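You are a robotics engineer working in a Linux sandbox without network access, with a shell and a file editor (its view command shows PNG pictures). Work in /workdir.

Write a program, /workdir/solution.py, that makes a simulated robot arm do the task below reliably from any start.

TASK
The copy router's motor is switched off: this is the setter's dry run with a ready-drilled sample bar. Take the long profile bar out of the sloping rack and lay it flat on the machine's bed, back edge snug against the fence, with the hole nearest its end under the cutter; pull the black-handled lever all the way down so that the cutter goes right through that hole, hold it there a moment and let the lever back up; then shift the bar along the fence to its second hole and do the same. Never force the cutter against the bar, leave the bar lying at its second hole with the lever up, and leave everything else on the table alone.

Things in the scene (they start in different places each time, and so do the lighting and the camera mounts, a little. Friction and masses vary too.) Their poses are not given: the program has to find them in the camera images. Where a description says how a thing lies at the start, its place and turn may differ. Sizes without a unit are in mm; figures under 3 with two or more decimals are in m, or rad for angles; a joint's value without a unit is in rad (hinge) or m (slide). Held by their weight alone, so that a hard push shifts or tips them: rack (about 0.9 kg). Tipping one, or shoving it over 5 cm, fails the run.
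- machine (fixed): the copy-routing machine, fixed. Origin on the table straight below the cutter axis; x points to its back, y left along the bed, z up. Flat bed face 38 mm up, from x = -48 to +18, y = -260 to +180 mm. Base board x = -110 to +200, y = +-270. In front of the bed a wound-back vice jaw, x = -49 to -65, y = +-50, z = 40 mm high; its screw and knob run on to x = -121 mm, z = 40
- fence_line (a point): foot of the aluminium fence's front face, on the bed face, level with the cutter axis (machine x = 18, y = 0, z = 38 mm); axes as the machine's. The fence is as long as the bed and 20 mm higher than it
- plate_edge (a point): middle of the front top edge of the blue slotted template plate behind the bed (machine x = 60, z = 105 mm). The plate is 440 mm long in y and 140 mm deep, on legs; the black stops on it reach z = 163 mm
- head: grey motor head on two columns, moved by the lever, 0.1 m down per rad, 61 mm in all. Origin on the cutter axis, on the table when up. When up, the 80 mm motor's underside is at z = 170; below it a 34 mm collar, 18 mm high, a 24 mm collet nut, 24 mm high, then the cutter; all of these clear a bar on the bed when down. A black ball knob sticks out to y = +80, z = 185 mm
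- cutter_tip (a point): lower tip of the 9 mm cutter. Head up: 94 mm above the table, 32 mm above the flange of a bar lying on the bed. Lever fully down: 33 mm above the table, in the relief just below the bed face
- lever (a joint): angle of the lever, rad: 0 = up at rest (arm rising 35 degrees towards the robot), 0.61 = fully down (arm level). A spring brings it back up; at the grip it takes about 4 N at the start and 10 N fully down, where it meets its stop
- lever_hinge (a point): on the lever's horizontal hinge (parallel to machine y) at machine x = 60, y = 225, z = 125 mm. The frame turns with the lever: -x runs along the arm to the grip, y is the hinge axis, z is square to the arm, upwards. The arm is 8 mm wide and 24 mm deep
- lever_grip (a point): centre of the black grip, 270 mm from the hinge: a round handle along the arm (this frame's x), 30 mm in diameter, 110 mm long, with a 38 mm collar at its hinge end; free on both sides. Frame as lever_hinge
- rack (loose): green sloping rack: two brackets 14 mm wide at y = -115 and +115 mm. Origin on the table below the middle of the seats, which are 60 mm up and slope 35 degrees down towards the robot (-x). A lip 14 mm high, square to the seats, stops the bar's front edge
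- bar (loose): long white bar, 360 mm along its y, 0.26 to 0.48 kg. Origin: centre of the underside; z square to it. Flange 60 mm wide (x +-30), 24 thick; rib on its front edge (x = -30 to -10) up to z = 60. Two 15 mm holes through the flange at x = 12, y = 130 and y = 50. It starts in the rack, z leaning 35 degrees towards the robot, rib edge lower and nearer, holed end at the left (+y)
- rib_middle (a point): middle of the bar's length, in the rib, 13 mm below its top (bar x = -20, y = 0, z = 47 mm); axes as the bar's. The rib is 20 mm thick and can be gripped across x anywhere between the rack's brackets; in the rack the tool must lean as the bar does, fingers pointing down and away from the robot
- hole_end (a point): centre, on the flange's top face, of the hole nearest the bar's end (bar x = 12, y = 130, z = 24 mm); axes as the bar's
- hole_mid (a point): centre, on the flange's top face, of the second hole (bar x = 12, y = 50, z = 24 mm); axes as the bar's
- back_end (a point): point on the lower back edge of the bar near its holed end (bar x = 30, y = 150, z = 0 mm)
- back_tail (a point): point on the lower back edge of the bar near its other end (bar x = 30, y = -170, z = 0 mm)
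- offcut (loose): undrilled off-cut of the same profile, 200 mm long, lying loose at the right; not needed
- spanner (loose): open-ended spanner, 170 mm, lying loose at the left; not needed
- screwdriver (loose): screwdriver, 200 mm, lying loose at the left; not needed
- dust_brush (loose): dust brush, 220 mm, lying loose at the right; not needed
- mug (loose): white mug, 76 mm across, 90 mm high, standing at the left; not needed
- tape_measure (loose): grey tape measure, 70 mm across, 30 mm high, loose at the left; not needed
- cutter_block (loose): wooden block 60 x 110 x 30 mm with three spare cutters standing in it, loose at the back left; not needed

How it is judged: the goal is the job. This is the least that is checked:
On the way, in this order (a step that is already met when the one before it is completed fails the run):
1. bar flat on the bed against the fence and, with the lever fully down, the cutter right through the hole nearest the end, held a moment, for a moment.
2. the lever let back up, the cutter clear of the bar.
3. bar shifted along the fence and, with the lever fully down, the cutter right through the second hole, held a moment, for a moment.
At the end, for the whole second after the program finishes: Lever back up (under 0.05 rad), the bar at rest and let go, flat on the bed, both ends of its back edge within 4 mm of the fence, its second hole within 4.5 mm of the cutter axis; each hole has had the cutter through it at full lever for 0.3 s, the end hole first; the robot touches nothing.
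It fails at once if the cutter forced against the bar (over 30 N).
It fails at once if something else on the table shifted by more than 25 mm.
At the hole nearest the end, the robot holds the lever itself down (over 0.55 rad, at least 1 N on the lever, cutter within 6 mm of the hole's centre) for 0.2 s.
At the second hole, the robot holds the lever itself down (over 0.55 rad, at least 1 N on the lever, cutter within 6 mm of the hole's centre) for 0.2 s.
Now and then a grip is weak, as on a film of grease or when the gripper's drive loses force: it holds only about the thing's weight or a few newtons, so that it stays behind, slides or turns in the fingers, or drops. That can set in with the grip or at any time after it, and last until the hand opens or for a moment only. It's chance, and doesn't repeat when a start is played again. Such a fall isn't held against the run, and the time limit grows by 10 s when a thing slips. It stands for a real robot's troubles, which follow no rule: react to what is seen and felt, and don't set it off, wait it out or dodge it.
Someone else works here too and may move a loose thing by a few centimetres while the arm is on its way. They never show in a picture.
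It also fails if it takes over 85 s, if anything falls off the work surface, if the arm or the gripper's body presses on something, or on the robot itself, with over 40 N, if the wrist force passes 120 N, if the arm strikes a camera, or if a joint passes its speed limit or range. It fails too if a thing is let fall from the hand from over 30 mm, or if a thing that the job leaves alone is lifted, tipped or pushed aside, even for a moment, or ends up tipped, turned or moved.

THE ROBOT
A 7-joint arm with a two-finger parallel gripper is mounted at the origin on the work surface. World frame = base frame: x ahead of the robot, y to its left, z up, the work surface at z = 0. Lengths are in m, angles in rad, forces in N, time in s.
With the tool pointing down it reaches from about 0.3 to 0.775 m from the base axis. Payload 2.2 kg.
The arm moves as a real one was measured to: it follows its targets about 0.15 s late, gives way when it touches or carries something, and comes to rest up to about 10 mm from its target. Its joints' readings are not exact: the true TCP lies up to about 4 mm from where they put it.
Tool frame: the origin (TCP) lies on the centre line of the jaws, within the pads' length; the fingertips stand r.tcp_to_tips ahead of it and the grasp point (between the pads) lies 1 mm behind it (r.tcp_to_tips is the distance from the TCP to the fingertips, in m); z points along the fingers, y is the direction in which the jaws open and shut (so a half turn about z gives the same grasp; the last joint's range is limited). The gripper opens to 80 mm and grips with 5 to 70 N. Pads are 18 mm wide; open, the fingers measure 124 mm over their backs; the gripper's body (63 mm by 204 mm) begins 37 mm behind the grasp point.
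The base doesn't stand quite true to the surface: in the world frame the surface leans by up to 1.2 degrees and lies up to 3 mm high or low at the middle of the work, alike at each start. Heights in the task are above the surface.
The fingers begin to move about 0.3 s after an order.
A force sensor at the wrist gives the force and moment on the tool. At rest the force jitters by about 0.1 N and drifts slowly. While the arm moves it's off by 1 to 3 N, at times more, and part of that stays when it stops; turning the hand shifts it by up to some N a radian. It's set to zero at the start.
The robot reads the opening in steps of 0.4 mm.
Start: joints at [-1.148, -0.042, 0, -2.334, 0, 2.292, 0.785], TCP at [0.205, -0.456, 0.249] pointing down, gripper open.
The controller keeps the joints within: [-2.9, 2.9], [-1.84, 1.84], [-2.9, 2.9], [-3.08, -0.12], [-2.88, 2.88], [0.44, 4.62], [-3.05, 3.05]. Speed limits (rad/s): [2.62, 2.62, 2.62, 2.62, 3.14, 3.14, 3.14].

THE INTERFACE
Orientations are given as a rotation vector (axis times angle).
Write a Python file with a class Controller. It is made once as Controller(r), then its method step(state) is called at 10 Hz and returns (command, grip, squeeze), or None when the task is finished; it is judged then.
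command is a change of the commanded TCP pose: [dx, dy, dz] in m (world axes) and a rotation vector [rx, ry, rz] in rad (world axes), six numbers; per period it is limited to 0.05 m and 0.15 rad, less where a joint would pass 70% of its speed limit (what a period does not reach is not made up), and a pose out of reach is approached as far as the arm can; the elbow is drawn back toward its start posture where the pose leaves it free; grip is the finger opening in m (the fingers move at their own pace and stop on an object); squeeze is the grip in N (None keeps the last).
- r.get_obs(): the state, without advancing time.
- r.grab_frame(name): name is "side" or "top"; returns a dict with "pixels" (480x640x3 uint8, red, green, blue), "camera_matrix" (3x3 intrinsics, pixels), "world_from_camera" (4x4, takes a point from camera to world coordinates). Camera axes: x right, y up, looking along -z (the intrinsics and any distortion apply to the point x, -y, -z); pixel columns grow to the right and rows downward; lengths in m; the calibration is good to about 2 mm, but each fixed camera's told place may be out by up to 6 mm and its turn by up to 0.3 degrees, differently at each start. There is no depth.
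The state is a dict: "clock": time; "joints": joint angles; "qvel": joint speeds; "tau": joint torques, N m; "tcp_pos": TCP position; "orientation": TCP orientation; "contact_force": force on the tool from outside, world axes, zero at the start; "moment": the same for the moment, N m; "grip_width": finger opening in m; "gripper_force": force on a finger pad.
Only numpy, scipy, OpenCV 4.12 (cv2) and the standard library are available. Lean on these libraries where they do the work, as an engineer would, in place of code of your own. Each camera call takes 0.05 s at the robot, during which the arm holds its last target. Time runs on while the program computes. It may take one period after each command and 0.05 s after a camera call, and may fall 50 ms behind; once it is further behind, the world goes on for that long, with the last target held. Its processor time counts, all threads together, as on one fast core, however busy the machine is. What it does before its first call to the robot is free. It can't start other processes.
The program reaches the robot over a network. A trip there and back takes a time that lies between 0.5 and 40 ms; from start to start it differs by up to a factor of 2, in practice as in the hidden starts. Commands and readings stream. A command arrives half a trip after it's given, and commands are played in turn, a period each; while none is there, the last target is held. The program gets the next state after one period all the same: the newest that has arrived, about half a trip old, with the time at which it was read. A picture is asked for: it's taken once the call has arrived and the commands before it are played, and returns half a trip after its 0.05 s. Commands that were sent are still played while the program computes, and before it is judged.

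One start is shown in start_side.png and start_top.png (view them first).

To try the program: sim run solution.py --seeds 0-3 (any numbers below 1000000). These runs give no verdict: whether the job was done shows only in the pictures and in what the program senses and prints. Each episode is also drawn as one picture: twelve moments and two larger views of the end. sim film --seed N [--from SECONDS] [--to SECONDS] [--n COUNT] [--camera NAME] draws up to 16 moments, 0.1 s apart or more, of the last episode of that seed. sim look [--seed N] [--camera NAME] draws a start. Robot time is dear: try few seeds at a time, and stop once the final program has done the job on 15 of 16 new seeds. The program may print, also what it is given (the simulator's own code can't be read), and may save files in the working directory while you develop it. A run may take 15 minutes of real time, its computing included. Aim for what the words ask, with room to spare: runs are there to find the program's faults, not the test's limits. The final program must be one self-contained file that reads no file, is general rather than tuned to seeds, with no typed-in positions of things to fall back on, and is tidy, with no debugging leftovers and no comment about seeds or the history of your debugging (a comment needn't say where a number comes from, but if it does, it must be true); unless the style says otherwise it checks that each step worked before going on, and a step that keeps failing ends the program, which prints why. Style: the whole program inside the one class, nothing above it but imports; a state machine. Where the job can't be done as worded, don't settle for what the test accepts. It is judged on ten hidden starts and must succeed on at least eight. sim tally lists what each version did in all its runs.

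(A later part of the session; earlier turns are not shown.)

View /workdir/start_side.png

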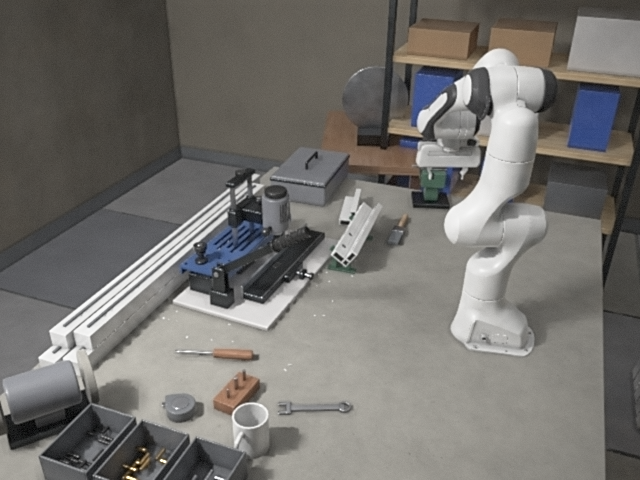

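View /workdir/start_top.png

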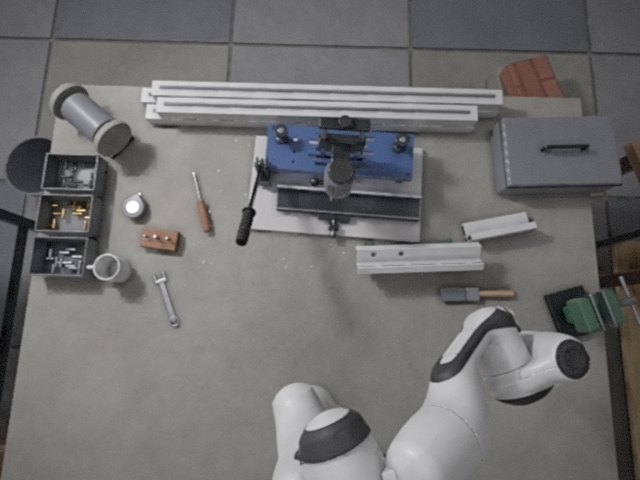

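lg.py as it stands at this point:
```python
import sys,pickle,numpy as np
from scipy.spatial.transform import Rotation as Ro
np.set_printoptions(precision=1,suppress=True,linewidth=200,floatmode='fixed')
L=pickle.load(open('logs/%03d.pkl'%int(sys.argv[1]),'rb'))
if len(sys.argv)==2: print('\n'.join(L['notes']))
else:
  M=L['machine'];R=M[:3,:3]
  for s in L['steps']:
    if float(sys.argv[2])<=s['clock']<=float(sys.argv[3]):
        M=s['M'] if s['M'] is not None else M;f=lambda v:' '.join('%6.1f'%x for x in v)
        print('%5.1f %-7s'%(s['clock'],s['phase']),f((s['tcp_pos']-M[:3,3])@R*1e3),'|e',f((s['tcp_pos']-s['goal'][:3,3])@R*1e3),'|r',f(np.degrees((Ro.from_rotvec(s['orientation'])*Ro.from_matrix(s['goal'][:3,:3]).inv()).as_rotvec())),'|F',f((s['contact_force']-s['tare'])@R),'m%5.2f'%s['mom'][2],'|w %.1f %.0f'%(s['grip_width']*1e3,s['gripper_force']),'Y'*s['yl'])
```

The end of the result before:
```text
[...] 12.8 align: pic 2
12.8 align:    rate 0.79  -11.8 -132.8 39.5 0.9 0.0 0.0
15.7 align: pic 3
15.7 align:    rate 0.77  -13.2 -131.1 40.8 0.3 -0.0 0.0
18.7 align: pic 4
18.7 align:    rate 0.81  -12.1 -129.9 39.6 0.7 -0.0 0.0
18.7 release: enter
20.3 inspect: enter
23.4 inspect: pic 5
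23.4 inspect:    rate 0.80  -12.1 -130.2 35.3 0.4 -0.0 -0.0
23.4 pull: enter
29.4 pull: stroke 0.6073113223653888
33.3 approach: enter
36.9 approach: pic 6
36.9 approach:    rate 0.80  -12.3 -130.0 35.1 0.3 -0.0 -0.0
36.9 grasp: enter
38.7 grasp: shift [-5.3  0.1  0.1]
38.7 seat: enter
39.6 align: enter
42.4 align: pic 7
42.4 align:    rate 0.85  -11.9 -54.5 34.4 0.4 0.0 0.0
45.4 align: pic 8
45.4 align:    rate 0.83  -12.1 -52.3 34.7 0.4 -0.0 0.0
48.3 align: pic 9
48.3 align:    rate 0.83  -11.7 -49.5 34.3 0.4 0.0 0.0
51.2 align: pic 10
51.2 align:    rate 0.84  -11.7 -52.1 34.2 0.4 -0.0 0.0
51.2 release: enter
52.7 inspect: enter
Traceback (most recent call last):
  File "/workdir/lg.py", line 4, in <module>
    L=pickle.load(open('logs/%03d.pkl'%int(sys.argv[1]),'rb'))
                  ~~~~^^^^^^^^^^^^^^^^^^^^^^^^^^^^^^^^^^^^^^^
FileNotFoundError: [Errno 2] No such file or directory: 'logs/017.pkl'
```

```bash
cd /workdir; python3 lg.py 16 39 49 | cut -c1-125; python3 lg.py 14 28 31.3 | cut -c1-125; python3 - <<'E'
import pickle,cv2,numpy as np
L=pickle.load(open('logs/015.pkl','rb'));rgb=L['pics'][0]['rgb']['top'].astype(np.float32)
b=(rgb[...,2]-rgb[...,0])/(rgb.mean(2)+20)
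cv2.imwrite('pics/o.png',np.hstack([rgb[...,::-1].astype(np.uint8),np.dstack([np.uint8(np.clip(b*400,0,255))]*2+[np.uint8(b>.28)*255])]))
E
```

View /workdir/pics/o.png

```text
 39.0 seat     -32.0 -226.0   84.3 |e   -5.3   -0.1    0.3 |r    0.1    0.6    0.2 |F   -3.4   -0.3    2.0 m 0.01 |w 19.7 60 
 39.1 seat     -32.0 -226.0   84.3 |e   -5.3   -0.1    0.3 |r    0.1    0.6    0.2 |F   -4.1   -0.8    2.7 m 0.01 |w 19.7 60 
 39.2 seat     -32.0 -226.0   84.3 |e   -5.3   -0.1    0.3 |r    0.0    0.6    0.2 |F   -5.0   -0.6    3.1 m-0.02 |w 19.7 60 
 39.3 seat     -32.0 -226.0   84.3 |e   -7.8   -0.1    0.3 |r   -0.0    0.7    0.2 |F   -6.0   -0.6    4.0 m 0.00 |w 19.7 60 
 39.4 seat     -31.9 -226.0   84.4 |e   -7.7   -0.1    0.4 |r   -0.1    0.7    0.2 |F   -8.1   -0.2    4.8 m-0.00 |w 19.7 60 
 39.5 seat     -31.7 -226.0   84.5 |e   -7.5   -0.1    0.5 |r   -0.2    0.8    0.2 |F  -12.1    0.2    6.0 m-0.03 |w 19.7 60 
 39.6 align    -31.7 -226.0   84.5 |e   -7.5   -1.6    0.5 |r   -0.3    0.8    0.2 |F  -11.9   -0.1    5.8 m-0.02 |w 19.7 60 
 39.7 align    -31.6 -226.0   84.6 |e   -7.5   -6.2    0.6 |r   -0.3    0.9    0.2 |F  -10.8   -0.5    5.1 m 0.01 |w 19.7 60 
 39.8 align    -31.6 -225.9   84.6 |e   -7.5  -13.8    0.6 |r   -0.3    0.9    0.2 |F  -10.2   -1.9    4.1 m-0.02 |w 19.7 60 
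 39.9 align    -31.6 -225.7   84.6 |e   -7.4  -21.2    0.6 |r   -0.3    0.9    0.2 |F   -9.4   -5.0    3.8 m 0.02 |w 19.7 60 
 40.0 align    -31.2 -224.0   84.4 |e   -7.0  -27.1    0.4 |r   -0.3    1.0    0.2 |F   -8.9   -4.3    4.3 m 0.11 |w 19.7 43 
 40.1 align    -30.9 -217.9   83.7 |e   -6.7  -28.7   -0.3 |r   -0.1    1.2    0.3 |F  -10.0   -7.0    4.0 m-0.12 |w 19.7 60 
 40.2 align    -30.8 -211.6   83.7 |e   -6.7  -30.1   -0.3 |r    0.1    1.4    0.2 |F  -10.7   -6.4    6.3 m-0.05 |w 19.7 60 
 40.3 align    -30.9 -203.6   83.6 |e   -6.7  -29.7   -0.4 |r    0.3    1.4    0.2 |F   -9.6   -5.7    5.9 m-0.02 |w 19.7 60 
 40.4 align    -31.0 -194.4   83.5 |e   -6.8  -28.1   -0.5 |r    0.4    1.3    0.2 |F   -8.8   -6.5    4.5 m-0.07 |w 19.7 60 
 40.5 align    -31.0 -184.5   83.5 |e   -6.8  -25.9   -0.5 |r    0.3    1.3    0.2 |F   -7.2   -5.4    3.2 m-0.05 |w 19.7 60 
 40.6 align    -31.1 -174.9   83.4 |e   -6.9  -23.9   -0.6 |r    0.3    1.3    0.2 |F   -6.3   -3.5    2.3 m-0.07 |w 19.7 60 
 40.7 align    -31.1 -166.1   83.3 |e   -6.9  -19.7   -0.7 |r    0.2    1.2    0.2 |F   -5.5   -3.4    2.4 m-0.06 |w 19.7 60 
 40.8 align    -31.2 -157.9   83.2 |e   -7.0  -13.0   -0.8 |r    0.1    1.2    0.2 |F   -5.8   -3.7    2.5 m-0.11 |w 19.7 60 
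 40.9 align    -31.2 -151.2   83.1 |e   -7.0   -6.3   -0.9 |r    0.0    1.2    0.2 |F   -4.6   -2.2    1.4 m-0.06 |w 19.7 60 
 41.0 align    -31.3 -147.3   83.0 |e   -7.1   -2.5   -1.0 |r   -0.0    1.1    0.2 |F   -4.6   -2.8    0.7 m-0.08 |w 19.7 60 
 41.1 align    -31.3 -146.3   82.9 |e   -7.1   -1.5   -1.1 |r   -0.1    1.0    0.2 |F   -4.3   -2.8    1.3 m-0.04 |w 19.7 60 
 41.2 align    -31.3 -146.3   82.9 |e   -7.2   -1.4   -1.1 |r   -0.1    1.0    0.2 |F   -4.6   -2.8    1.6 m-0.03 |w 19.7 60 
 41.3 align    -31.3 -146.3   82.9 |e   -7.2   -1.4   -1.1 |r   -0.1    1.0    0.2 |F   -4.7   -2.9    2.0 m-0.02 |w 19.7 60 
 41.4 align    -31.3 -146.2   82.8 |e   -7.2   -1.3   -1.2 |r   -0.1    1.0    0.2 |F   -5.0   -3.6    1.9 m-0.02 |w 19.7 60 
 41.5 align    -31.3 -145.9   82.8 |e   -7.2   -1.1   -1.2 |r   -0.1    1.0    0.1 |F   -5.0   -3.7    2.3 m-0.01 |w 19.7 60 
 41.6 align    -31.3 -145.4   82.8 |e   -7.2   -0.5   -1.2 |r   -0.1    1.0    0.1 |F   -5.4   -3.6    2.1 m-0.03 |w 19.7 60 
 41.7 align    -31.3 -144.7   82.8 |e   -7.2    0.1   -1.2 |r   -0.1    1.0    0.1 |F   -4.9   -3.2    1.9 m-0.01 |w 19.7 60 
 41.8 align    -31.4 -144.4   82.8 |e   -7.2    0.5   -1.2 |r   -0.1    1.0    0.1 |F   -4.9   -3.4    1.7 m 0.00 |w 19.7 60 
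 41.9 align    -31.4 -144.3   82.8 |e   -7.2    0.5   -1.2 |r   -0.1    1.0    0.1 |F   -5.0   -3.4    1.8 m-0.00 |w 19.7 60 
 42.0 align    -31.3 -144.3   82.8 |e   -7.2    0.5   -1.2 |r   -0.1    1.0    0.1 |F   -5.0   -3.1    2.2 m 0.01 |w 19.7 60 
 42.1 align    -31.3 -144.4   82.8 |e   -7.2    0.5   -1.2 |r   -0.1    1.0    0.1 |F   -5.1   -3.1    2.0 m 0.01 |w 19.7 60 
 42.2 align    -31.4 -144.5   82.8 |e   -7.2    0.4   -1.2 |r   -0.1    1.0    0.1 |F   -4.3   -1.3    1.4 m 0.02 |w 19.7 60 
 42.3 align    -31.4 -144.5   82.8 |e   -7.2   -0.4   -1.2 |r   -0.1    1.0    0.1 |F   -3.6   -0.2    1.1 m 0.03 |w 19.7 60 
 42.6 align    -31.4 -144.5   82.8 |e   -7.2   -2.4   -1.2 |r   -0.1    1.0    0.1 |F   -3.7   -0.3    1.3 m 0.02 |w 19.7 60 
 42.7 align    -31.4 -144.6   82.8 |e   -7.2   -3.1   -1.2 |r   -0.1    1.0    0.1 |F   -3.7    0.1    1.2 m 0.01 |w 19.7 60 
 42.8 align    -31.4 -144.5   82.8 |e   -7.2   -3.1   -1.2 |r   -0.1    1.0    0.1 |F   -3.6   -0.1    1.3 m 0.02 |w 19.7 60 
 42.9 align    -31.4 -144.5   82.8 |e   -7.2   -3.0   -1.2 |r   -0.1    1.0    0.1 |F   -3.9   -0.7    1.3 m 0.02 |w 19.7 60 
 43.0 align    -31.4 -144.5   82.8 |e   -7.2   -3.0   -1.2 |r   -0.1    1.0    0.1 |F   -4.1   -1.3    1.1 m 0.03 |w 19.7 60 
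 43.1 align    -31.3 -144.4   82.8 |e   -7.2   -3.0   -1.2 |r   -0.1    1.0    0.1 |F   -4.6   -2.3    1.3 m 0.02 |w 19.7 60 
 43.2 align    -31.3 -144.4   82.8 |e   -7.2   -2.9   -1.2 |r   -0.1    1.0    0.1 |F   -5.0   -2.9    1.6 m 0.02 |w 19.7 60 
 43.3 align    -31.3 -144.3   82.8 |e   -7.1   -2.9   -1.2 |r   -0.1    0.9    0.1 |F   -5.4   -3.6    1.4 m 0.01 |w 19.7 60 
 43.4 align    -31.3 -144.1   82.8 |e   -7.2   -2.6   -1.2 |r   -0.1    1.0    0.1 |F   -6.5   -4.3    3.2 m 0.00 |w 19.7 60 
 43.5 align    -31.3 -143.9   82.8 |e   -7.2   -2.5   -1.2 |r   -0.1    1.0    0.1 |F   -6.7   -4.8    3.7 m 0.03 |w 19.7 60 
 43.6 align    -31.3 -143.6   82.8 |e   -7.2   -2.2   -1.2 |r   -0.1    1.0    0.1 |F   -6.2   -4.7    3.4 m 0.03 |w 19.7 60 
 43.7 align    -31.3 -142.7   82.8 |e   -7.2   -1.3   -1.2 |r   -0.0    1.0    0.1 |F   -5.6   -4.3    3.0 m 0.02 |w 19.7 60 
 43.8 align    -31.3 -141.6   82.8 |e   -7.1   -0.1   -1.2 |r    0.0    1.0    0.1 |F   -5.6   -3.6    2.7 m 0.00 |w 19.7 60 
 43.9 align    -31.3 -140.8   82.8 |e   -7.2    0.7   -1.2 |r    0.0    1.0    0.1 |F   -5.3   -3.5    2.3 m 0.00 |w 19.7 60 
 44.0 align    -31.3 -140.5   82.8 |e   -7.2    1.0   -1.2 |r    0.0    1.0    0.1 |F   -5.2   -3.6    2.1 m 0.00 |w 19.7 60 
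 44.1 align    -31.3 -140.5   82.8 |e   -7.2    1.0   -1.2 |r    0.0    1.0    0.1 |F   -5.5   -3.2    2.1 m-0.02 |w 19.7 60 
 44.2 align    -31.3 -140.5   82.8 |e   -7.2    1.0   -1.2 |r    0.0    1.0    0.1 |F   -5.4   -3.3    1.9 m-0.01 |w 19.7 60 
 44.3 align    -31.3 -140.5   82.8 |e   -7.2    1.0   -1.2 |r    0.0    1.0    0.1 |F   -5.5   -3.3    2.0 m-0.00 |w 19.7 60 
 44.4 align    -31.3 -140.6   82.8 |e   -7.2    0.9   -1.2 |r    0.0    1.0    0.1 |F   -4.9   -1.4    1.5 m-0.01 |w 19.7 60 
 44.5 align    -31.4 -140.7   82.8 |e   -7.2    0.8   -1.2 |r    0.0    1.0    0.1 |F   -3.8    0.3    1.4 m 0.01 |w 19.7 60 
 44.6 align    -31.4 -140.7   82.8 |e   -7.2    0.8   -1.2 |r    0.0    1.0    0.1 |F   -4.0    0.6    1.1 m-0.01 |w 19.7 60 
 44.7 align    -31.4 -140.7   82.8 |e   -7.2    0.7   -1.2 |r    0.0    1.0    0.1 |F   -3.6    1.3    1.0 m-0.00 |w 19.7 60 
 44.8 align    -31.4 -140.8   82.8 |e   -7.2    0.7   -1.2 |r    0.0    1.0    0.1 |F   -2.9    1.9    0.8 m 0.02 |w 19.7 60 
 44.9 align    -31.4 -140.9   82.8 |e   -7.2    0.6   -1.2 |r    0.0    1.0    0.1 |F   -3.1    2.1    0.5 m 0.03 |w 19.7 60 
 45.0 align    -31.4 -141.3   82.9 |e   -7.2    0.2   -1.1 |r   -0.0    0.9    0.1 |F   -2.6    2.0   -0.5 m 0.08 |w 19.7 60 
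 45.1 align    -31.4 -141.9   82.9 |e   -7.2   -0.5   -1.1 |r   -0.0    0.9    0.0 |F   -1.9    1.1   -2.4 m 0.15 |w 19.7 60 
 45.2 align    -31.4 -142.5   82.9 |e   -7.2   -1.0   -1.1 |r   -0.1    0.9   -0.1 |F   -1.7    0.9   -2.4 m 0.23 |w 19.7 60 
 45.3 align    -31.4 -142.5   82.9 |e   -7.2   -1.1   -1.1 |r   -0.1    0.9   -0.1 |F   -2.4    0.4   -1.6 m 0.24 |w 19.7 60 
 45.5 align    -31.4 -142.5   82.8 |e   -7.2   -1.1   -1.2 |r   -0.1    0.9   -0.1 |F   -2.8    0.4   -0.6 m 0.23 |w 19.7 60 
 45.6 align    -31.4 -142.5   82.8 |e   -7.2   -1.1   -1.2 |r   -0.1    0.9   -0.1 |F   -3.1    0.3    0.1 m 0.23 |w 19.7 60 
 45.7 align    -31.4 -142.5   82.8 |e   -7.3   -1.1   -1.2 |r   -0.1    0.9   -0.1 |F   -3.4    0.3    1.0 m 0.24 |w 19.7 60 
 45.8 align    -31.4 -142.5   82.8 |e   -7.2   -1.1   -1.2 |r   -0.1    0.9   -0.1 |F   -3.7    0.2    1.3 m 0.24 |w 19.7 60 
 45.9 align    -31.4 -142.5   82.7 |e   -7.2   -1.1   -1.3 |r   -0.1    0.9   -0.1 |F   -4.0    0.2    1.6 m 0.24 |w 19.7 60 
 46.0 align    -31.4 -142.4   82.8 |e   -7.2   -1.0   -1.2 |r   -0.0    0.9   -0.1 |F   -4.6   -1.2    1.7 m 0.22 |w 19.7 60 
 46.1 align    -31.4 -142.4   82.8 |e   -7.2   -1.0   -1.2 |r   -0.0    0.9   -0.0 |F   -5.2   -1.8    2.1 m 0.22 |w 19.7 60 
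 46.2 align    -31.4 -142.3   82.7 |e   -7.2   -0.9   -1.3 |r   -0.1    0.9   -0.0 |F   -5.1   -2.6    2.2 m 0.21 |w 19.7 60 
 46.3 align    -31.4 -142.3   82.7 |e   -7.2   -0.9   -1.3 |r   -0.1    0.9    0.0 |F   -5.5   -2.8    2.2 m 0.15 |w 19.7 60 
 46.4 align    -31.4 -142.3   82.7 |e   -7.2   -0.9   -1.3 |r   -0.1    0.9    0.0 |F   -5.5   -3.2    2.5 m 0.13 |w 19.7 60 
 46.5 align    -31.4 -142.2   82.7 |e   -7.2   -0.9   -1.3 |r   -0.1    0.9    0.1 |F   -5.8   -3.5    2.7 m 0.09 |w 19.7 60 
 46.6 align    -31.4 -142.2   82.7 |e   -7.2   -0.8   -1.3 |r   -0.1    0.9    0.1 |F   -5.9   -3.6    3.1 m 0.09 |w 19.7 60 
 46.7 align    -31.4 -142.2   82.7 |e   -7.2   -0.8   -1.3 |r   -0.1    0.9    0.1 |F   -6.2   -4.1    3.1 m 0.07 |w 19.7 60 
 46.8 align    -31.4 -142.1   82.7 |e   -7.2   -0.7   -1.3 |r   -0.1    0.9    0.1 |F   -6.5   -4.5    3.7 m 0.05 |w 19.7 60 
 46.9 align    -31.4 -142.1   82.7 |e   -7.2   -0.7   -1.3 |r   -0.1    0.9    0.1 |F   -7.0   -4.3    4.0 m 0.03 |w 19.7 60 
 47.0 align    -31.4 -142.0   82.7 |e   -7.2   -0.7   -1.3 |r   -0.1    0.9    0.1 |F   -7.1   -4.6    4.0 m 0.03 |w 19.7 60 
 47.1 align    -31.3 -142.0   82.7 |e   -7.2   -0.6   -1.3 |r   -0.1    0.9    0.1 |F   -8.0   -4.8    4.3 m 0.00 |w 19.7 60 
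 47.2 align    -31.3 -142.0   82.7 |e   -7.2   -0.6   -1.3 |r   -0.1    0.9    0.1 |F   -7.9   -4.7    4.4 m 0.02 |w 19.7 60 
 47.3 align    -31.3 -141.9   82.7 |e   -7.2   -0.6   -1.3 |r   -0.1    0.9    0.1 |F   -7.9   -5.0    4.5 m 0.03 |w 19.7 60 
 47.4 align    -31.3 -141.9   82.7 |e   -7.2   -0.5   -1.3 |r   -0.1    0.9    0.1 |F   -8.4   -5.0    4.5 m 0.01 |w 19.7 60 
 47.5 align    -31.3 -141.8   82.7 |e   -7.2   -0.4   -1.3 |r   -0.1    0.9    0.1 |F   -8.2   -5.1    4.9 m-0.00 |w 19.7 60 
 47.6 align    -31.4 -141.4   82.7 |e   -7.2   -0.0   -1.3 |r   -0.1    0.9    0.2 |F   -7.6   -4.7    3.9 m-0.05 |w 19.7 60 
 47.7 align    -31.4 -140.4   82.7 |e   -7.2    1.0   -1.3 |r   -0.1    0.9    0.3 |F   -6.3   -4.2    3.2 m-0.13 |w 19.7 60 
 47.8 align    -31.4 -139.5   82.7 |e   -7.2    1.9   -1.3 |r   -0.0    0.9    0.3 |F   -5.8   -3.9    2.9 m-0.23 |w 19.7 60 
 47.9 align    -31.4 -139.1   82.7 |e   -7.2    2.2   -1.3 |r   -0.0    0.9    0.3 |F   -5.0   -3.6    2.4 m-0.25 |w 19.7 60 
 48.0 align    -31.4 -139.1   82.7 |e   -7.2    2.2   -1.3 |r   -0.0    0.9    0.3 |F   -4.9   -3.5    2.2 m-0.24 |w 19.7 60 
 48.1 align    -31.4 -139.1   82.7 |e   -7.2    2.3   -1.3 |r   -0.0    0.9    0.4 |F   -5.0   -3.4    1.9 m-0.26 |w 19.7 60 
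 48.2 align    -31.4 -139.2   82.7 |e   -7.2    2.2   -1.3 |r   -0.0    0.9    0.3 |F   -4.7   -2.4    1.6 m-0.26 |w 19.7 60 
 48.5 align    -31.4 -139.3   82.7 |e   -7.3    2.0   -1.3 |r   -0.0    0.9    0.3 |F   -3.6   -0.5    1.3 m-0.25 |w 19.7 60 
 48.5 align    -31.5 -139.4   82.7 |e   -7.3    1.8   -1.3 |r   -0.0    0.9    0.3 |F   -2.7    1.2    0.9 m-0.22 |w 19.7 60 
 48.6 align    -31.5 -139.4   82.7 |e   -7.3    1.8   -1.3 |r   -0.0    0.9    0.3 |F   -3.0    1.4    0.8 m-0.24 |w 19.7 60 
 48.8 align    -31.5 -139.5   82.7 |e   -7.3    1.8   -1.3 |r   -0.0    0.9    0.3 |F   -2.8    1.6    1.1 m-0.22 |w 19.7 60 
 48.9 align    -31.5 -139.5   82.7 |e   -7.3    1.7   -1.3 |r   -0.0    0.9    0.3 |F   -3.1    2.1    1.0 m-0.20 |w 19.7 60 
 49.0 align    -31.5 -139.8   82.8 |e   -7.3    1.4   -1.2 |r   -0.0    0.9    0.3 |F   -2.0    2.0   -0.4 m-0.11 |w 19.7 60 
 28.1 seat     -30.4 -134.3   84.1 |e   -8.0   -0.3    5.9 |r   -0.7   -0.3    0.0 |F  -10.1   -0.4    5.5 m-0.05 |w 19.7 60 
 28.1 align    -32.0 -134.3   84.2 |e   -8.0   -0.9    5.9 |r   -0.7   -0.2    0.0 |F  -10.7    0.0    4.9 m-0.07 |w 19.7 60 
 28.4 align    -32.0 -134.3   84.2 |e   -8.0   -2.5    5.9 |r   -0.7   -0.2    0.0 |F  -10.5    0.1    4.8 m-0.08 |w 19.7 60 
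 28.5 align    -32.0 -134.2   84.2 |e   -8.0   -3.0    5.9 |r   -0.7   -0.2    0.0 |F  -10.1   -0.4    4.7 m-0.05 |w 19.7 60 
 28.6 align    -32.0 -134.2   84.2 |e   -8.0   -3.0    5.9 |r   -0.7   -0.2    0.0 |F  -10.4   -0.9    4.9 m-0.05 |w 19.7 60 
 28.7 align    -32.0 -134.2   84.2 |e   -8.0   -3.0    5.9 |r   -0.7   -0.2    0.0 |F  -10.5   -1.0    4.8 m-0.05 |w 19.7 60 
 28.8 align    -32.0 -134.2   84.2 |e   -8.0   -3.0    5.8 |r   -0.7   -0.2   -0.0 |F  -10.1   -1.4    4.6 m-0.05 |w 19.7 60 
 28.9 align    -32.1 -134.1   84.1 |e   -8.0   -2.9    5.8 |r   -0.7   -0.2   -0.0 |F   -9.7   -2.0    5.8 m-0.03 |w 19.7 60 
 29.0 align    -32.1 -134.1   84.1 |e   -8.1   -2.9    5.8 |r   -0.7   -0.2   -0.0 |F   -9.5   -2.8    5.7 m-0.02 |w 19.7 60 
 29.1 align    -32.1 -134.0   84.1 |e   -8.1   -2.8    5.8 |r   -0.7   -0.1   -0.0 |F   -8.4   -3.5    5.2 m-0.02 |w 19.7 60 
 29.2 align    -32.1 -133.6   84.1 |e   -8.1   -2.3    5.8 |r   -0.7   -0.1   -0.0 |F   -7.0   -3.4    4.3 m-0.02 |w 19.7 60 
 29.3 align    -32.1 -132.0   84.1 |e   -8.1   -0.8    5.8 |r   -0.7   -0.1    0.0 |F   -6.1   -3.1    2.9 m-0.06 |w 19.7 60 
 29.4 align    -32.1 -130.3   84.2 |e   -8.1    0.9    5.8 |r   -0.7    0.0    0.0 |F   -5.6   -2.0    2.4 m-0.09 |w 19.7 60 
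 29.5 align    -32.1 -129.2   84.2 |e   -8.1    2.0    5.9 |r   -0.7    0.0    0.0 |F   -5.4   -1.9    2.1 m-0.10 |w 19.7 60 
 29.6 align    -32.1 -129.0   84.2 |e   -8.1    2.2    5.9 |r   -0.7    0.1    0.0 |F   -5.0   -1.8    2.1 m-0.08 |w 19.7 60 
 29.7 align    -32.1 -129.0   84.2 |e   -8.1    2.2    5.9 |r   -0.7    0.1    0.0 |F   -4.9   -1.7    1.9 m-0.07 |w 19.7 60 
 29.8 align    -32.1 -129.0   84.2 |e   -8.1    2.2    5.9 |r   -0.7    0.1    0.0 |F   -4.9   -1.8    1.8 m-0.07 |w 19.7 60 
 29.9 align    -32.1 -129.1   84.2 |e   -8.1    2.1    5.9 |r   -0.7    0.1    0.0 |F   -4.2   -0.1    1.7 m-0.07 |w 19.7 60 
 30.0 align    -32.1 -129.2   84.2 |e   -8.1    2.1    5.9 |r   -0.7    0.1    0.0 |F   -3.6    1.2    1.6 m-0.07 |w 19.7 60 
 30.1 align    -32.1 -129.2   84.2 |e   -8.1    2.0    5.9 |r   -0.7    0.1    0.0 |F   -3.5    1.8    1.5 m-0.07 |w 19.7 60 
 30.2 align    -32.2 -129.3   84.2 |e   -8.2    1.9    5.8 |r   -0.7    0.1   -0.0 |F   -2.2    1.9    1.0 m-0.05 |w 19.7 60 
 30.3 align    -32.2 -130.1   84.3 |e   -8.2    1.1    6.0 |r   -0.8    0.1   -0.1 |F   -0.6    0.5   -2.3 m-0.01 |w 19.7 60 
 30.4 align    -32.4 -131.5   84.3 |e   -8.4   -0.3    6.0 |r   -0.8    0.1   -0.2 |F   -0.9    0.3   -1.7 m 0.01 |w 19.7 60 
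 30.5 align    -32.5 -132.0   84.3 |e   -8.5   -0.8    6.0 |r   -0.9    0.1   -0.2 |F   -1.0    0.3   -2.2 m 0.02 |w 19.7 60 
 30.6 align    -32.5 -132.0   84.4 |e   -8.5   -0.8    6.0 |r   -0.9    0.1   -0.2 |F   -0.9    0.6   -2.4 m 0.04 |w 19.7 60 
 30.7 align    -32.4 -132.0   84.3 |e   -8.4   -0.8    6.0 |r   -0.9    0.1   -0.2 |F   -1.3    0.6   -1.1 m 0.10 |w 19.7 60 
 30.8 align    -32.2 -132.0   84.3 |e   -8.2   -0.8    5.9 |r   -0.9    0.0   -0.2 |F   -2.0   -0.3   -0.4 m 0.18 |w 19.7 60 
 30.9 align    -32.1 -131.8   84.2 |e   -8.1   -0.6    5.9 |r   -0.9    0.0   -0.2 |F   -4.4   -1.3    1.4 m 0.20 |w 19.7 60 
 31.0 align    -32.1 -131.8   84.2 |e   -8.1   -0.6    5.9 |r   -0.9    0.0   -0.2 |F   -4.6   -1.8    1.3 m 0.20 |w 19.7 60 
 31.1 release  -32.1 -131.7   84.2 |e   -8.0   -0.5    5.9 |r   -0.9    0.0   -0.2 |F   -5.5   -1.9    2.2 m 0.19 |w 19.7 60
```

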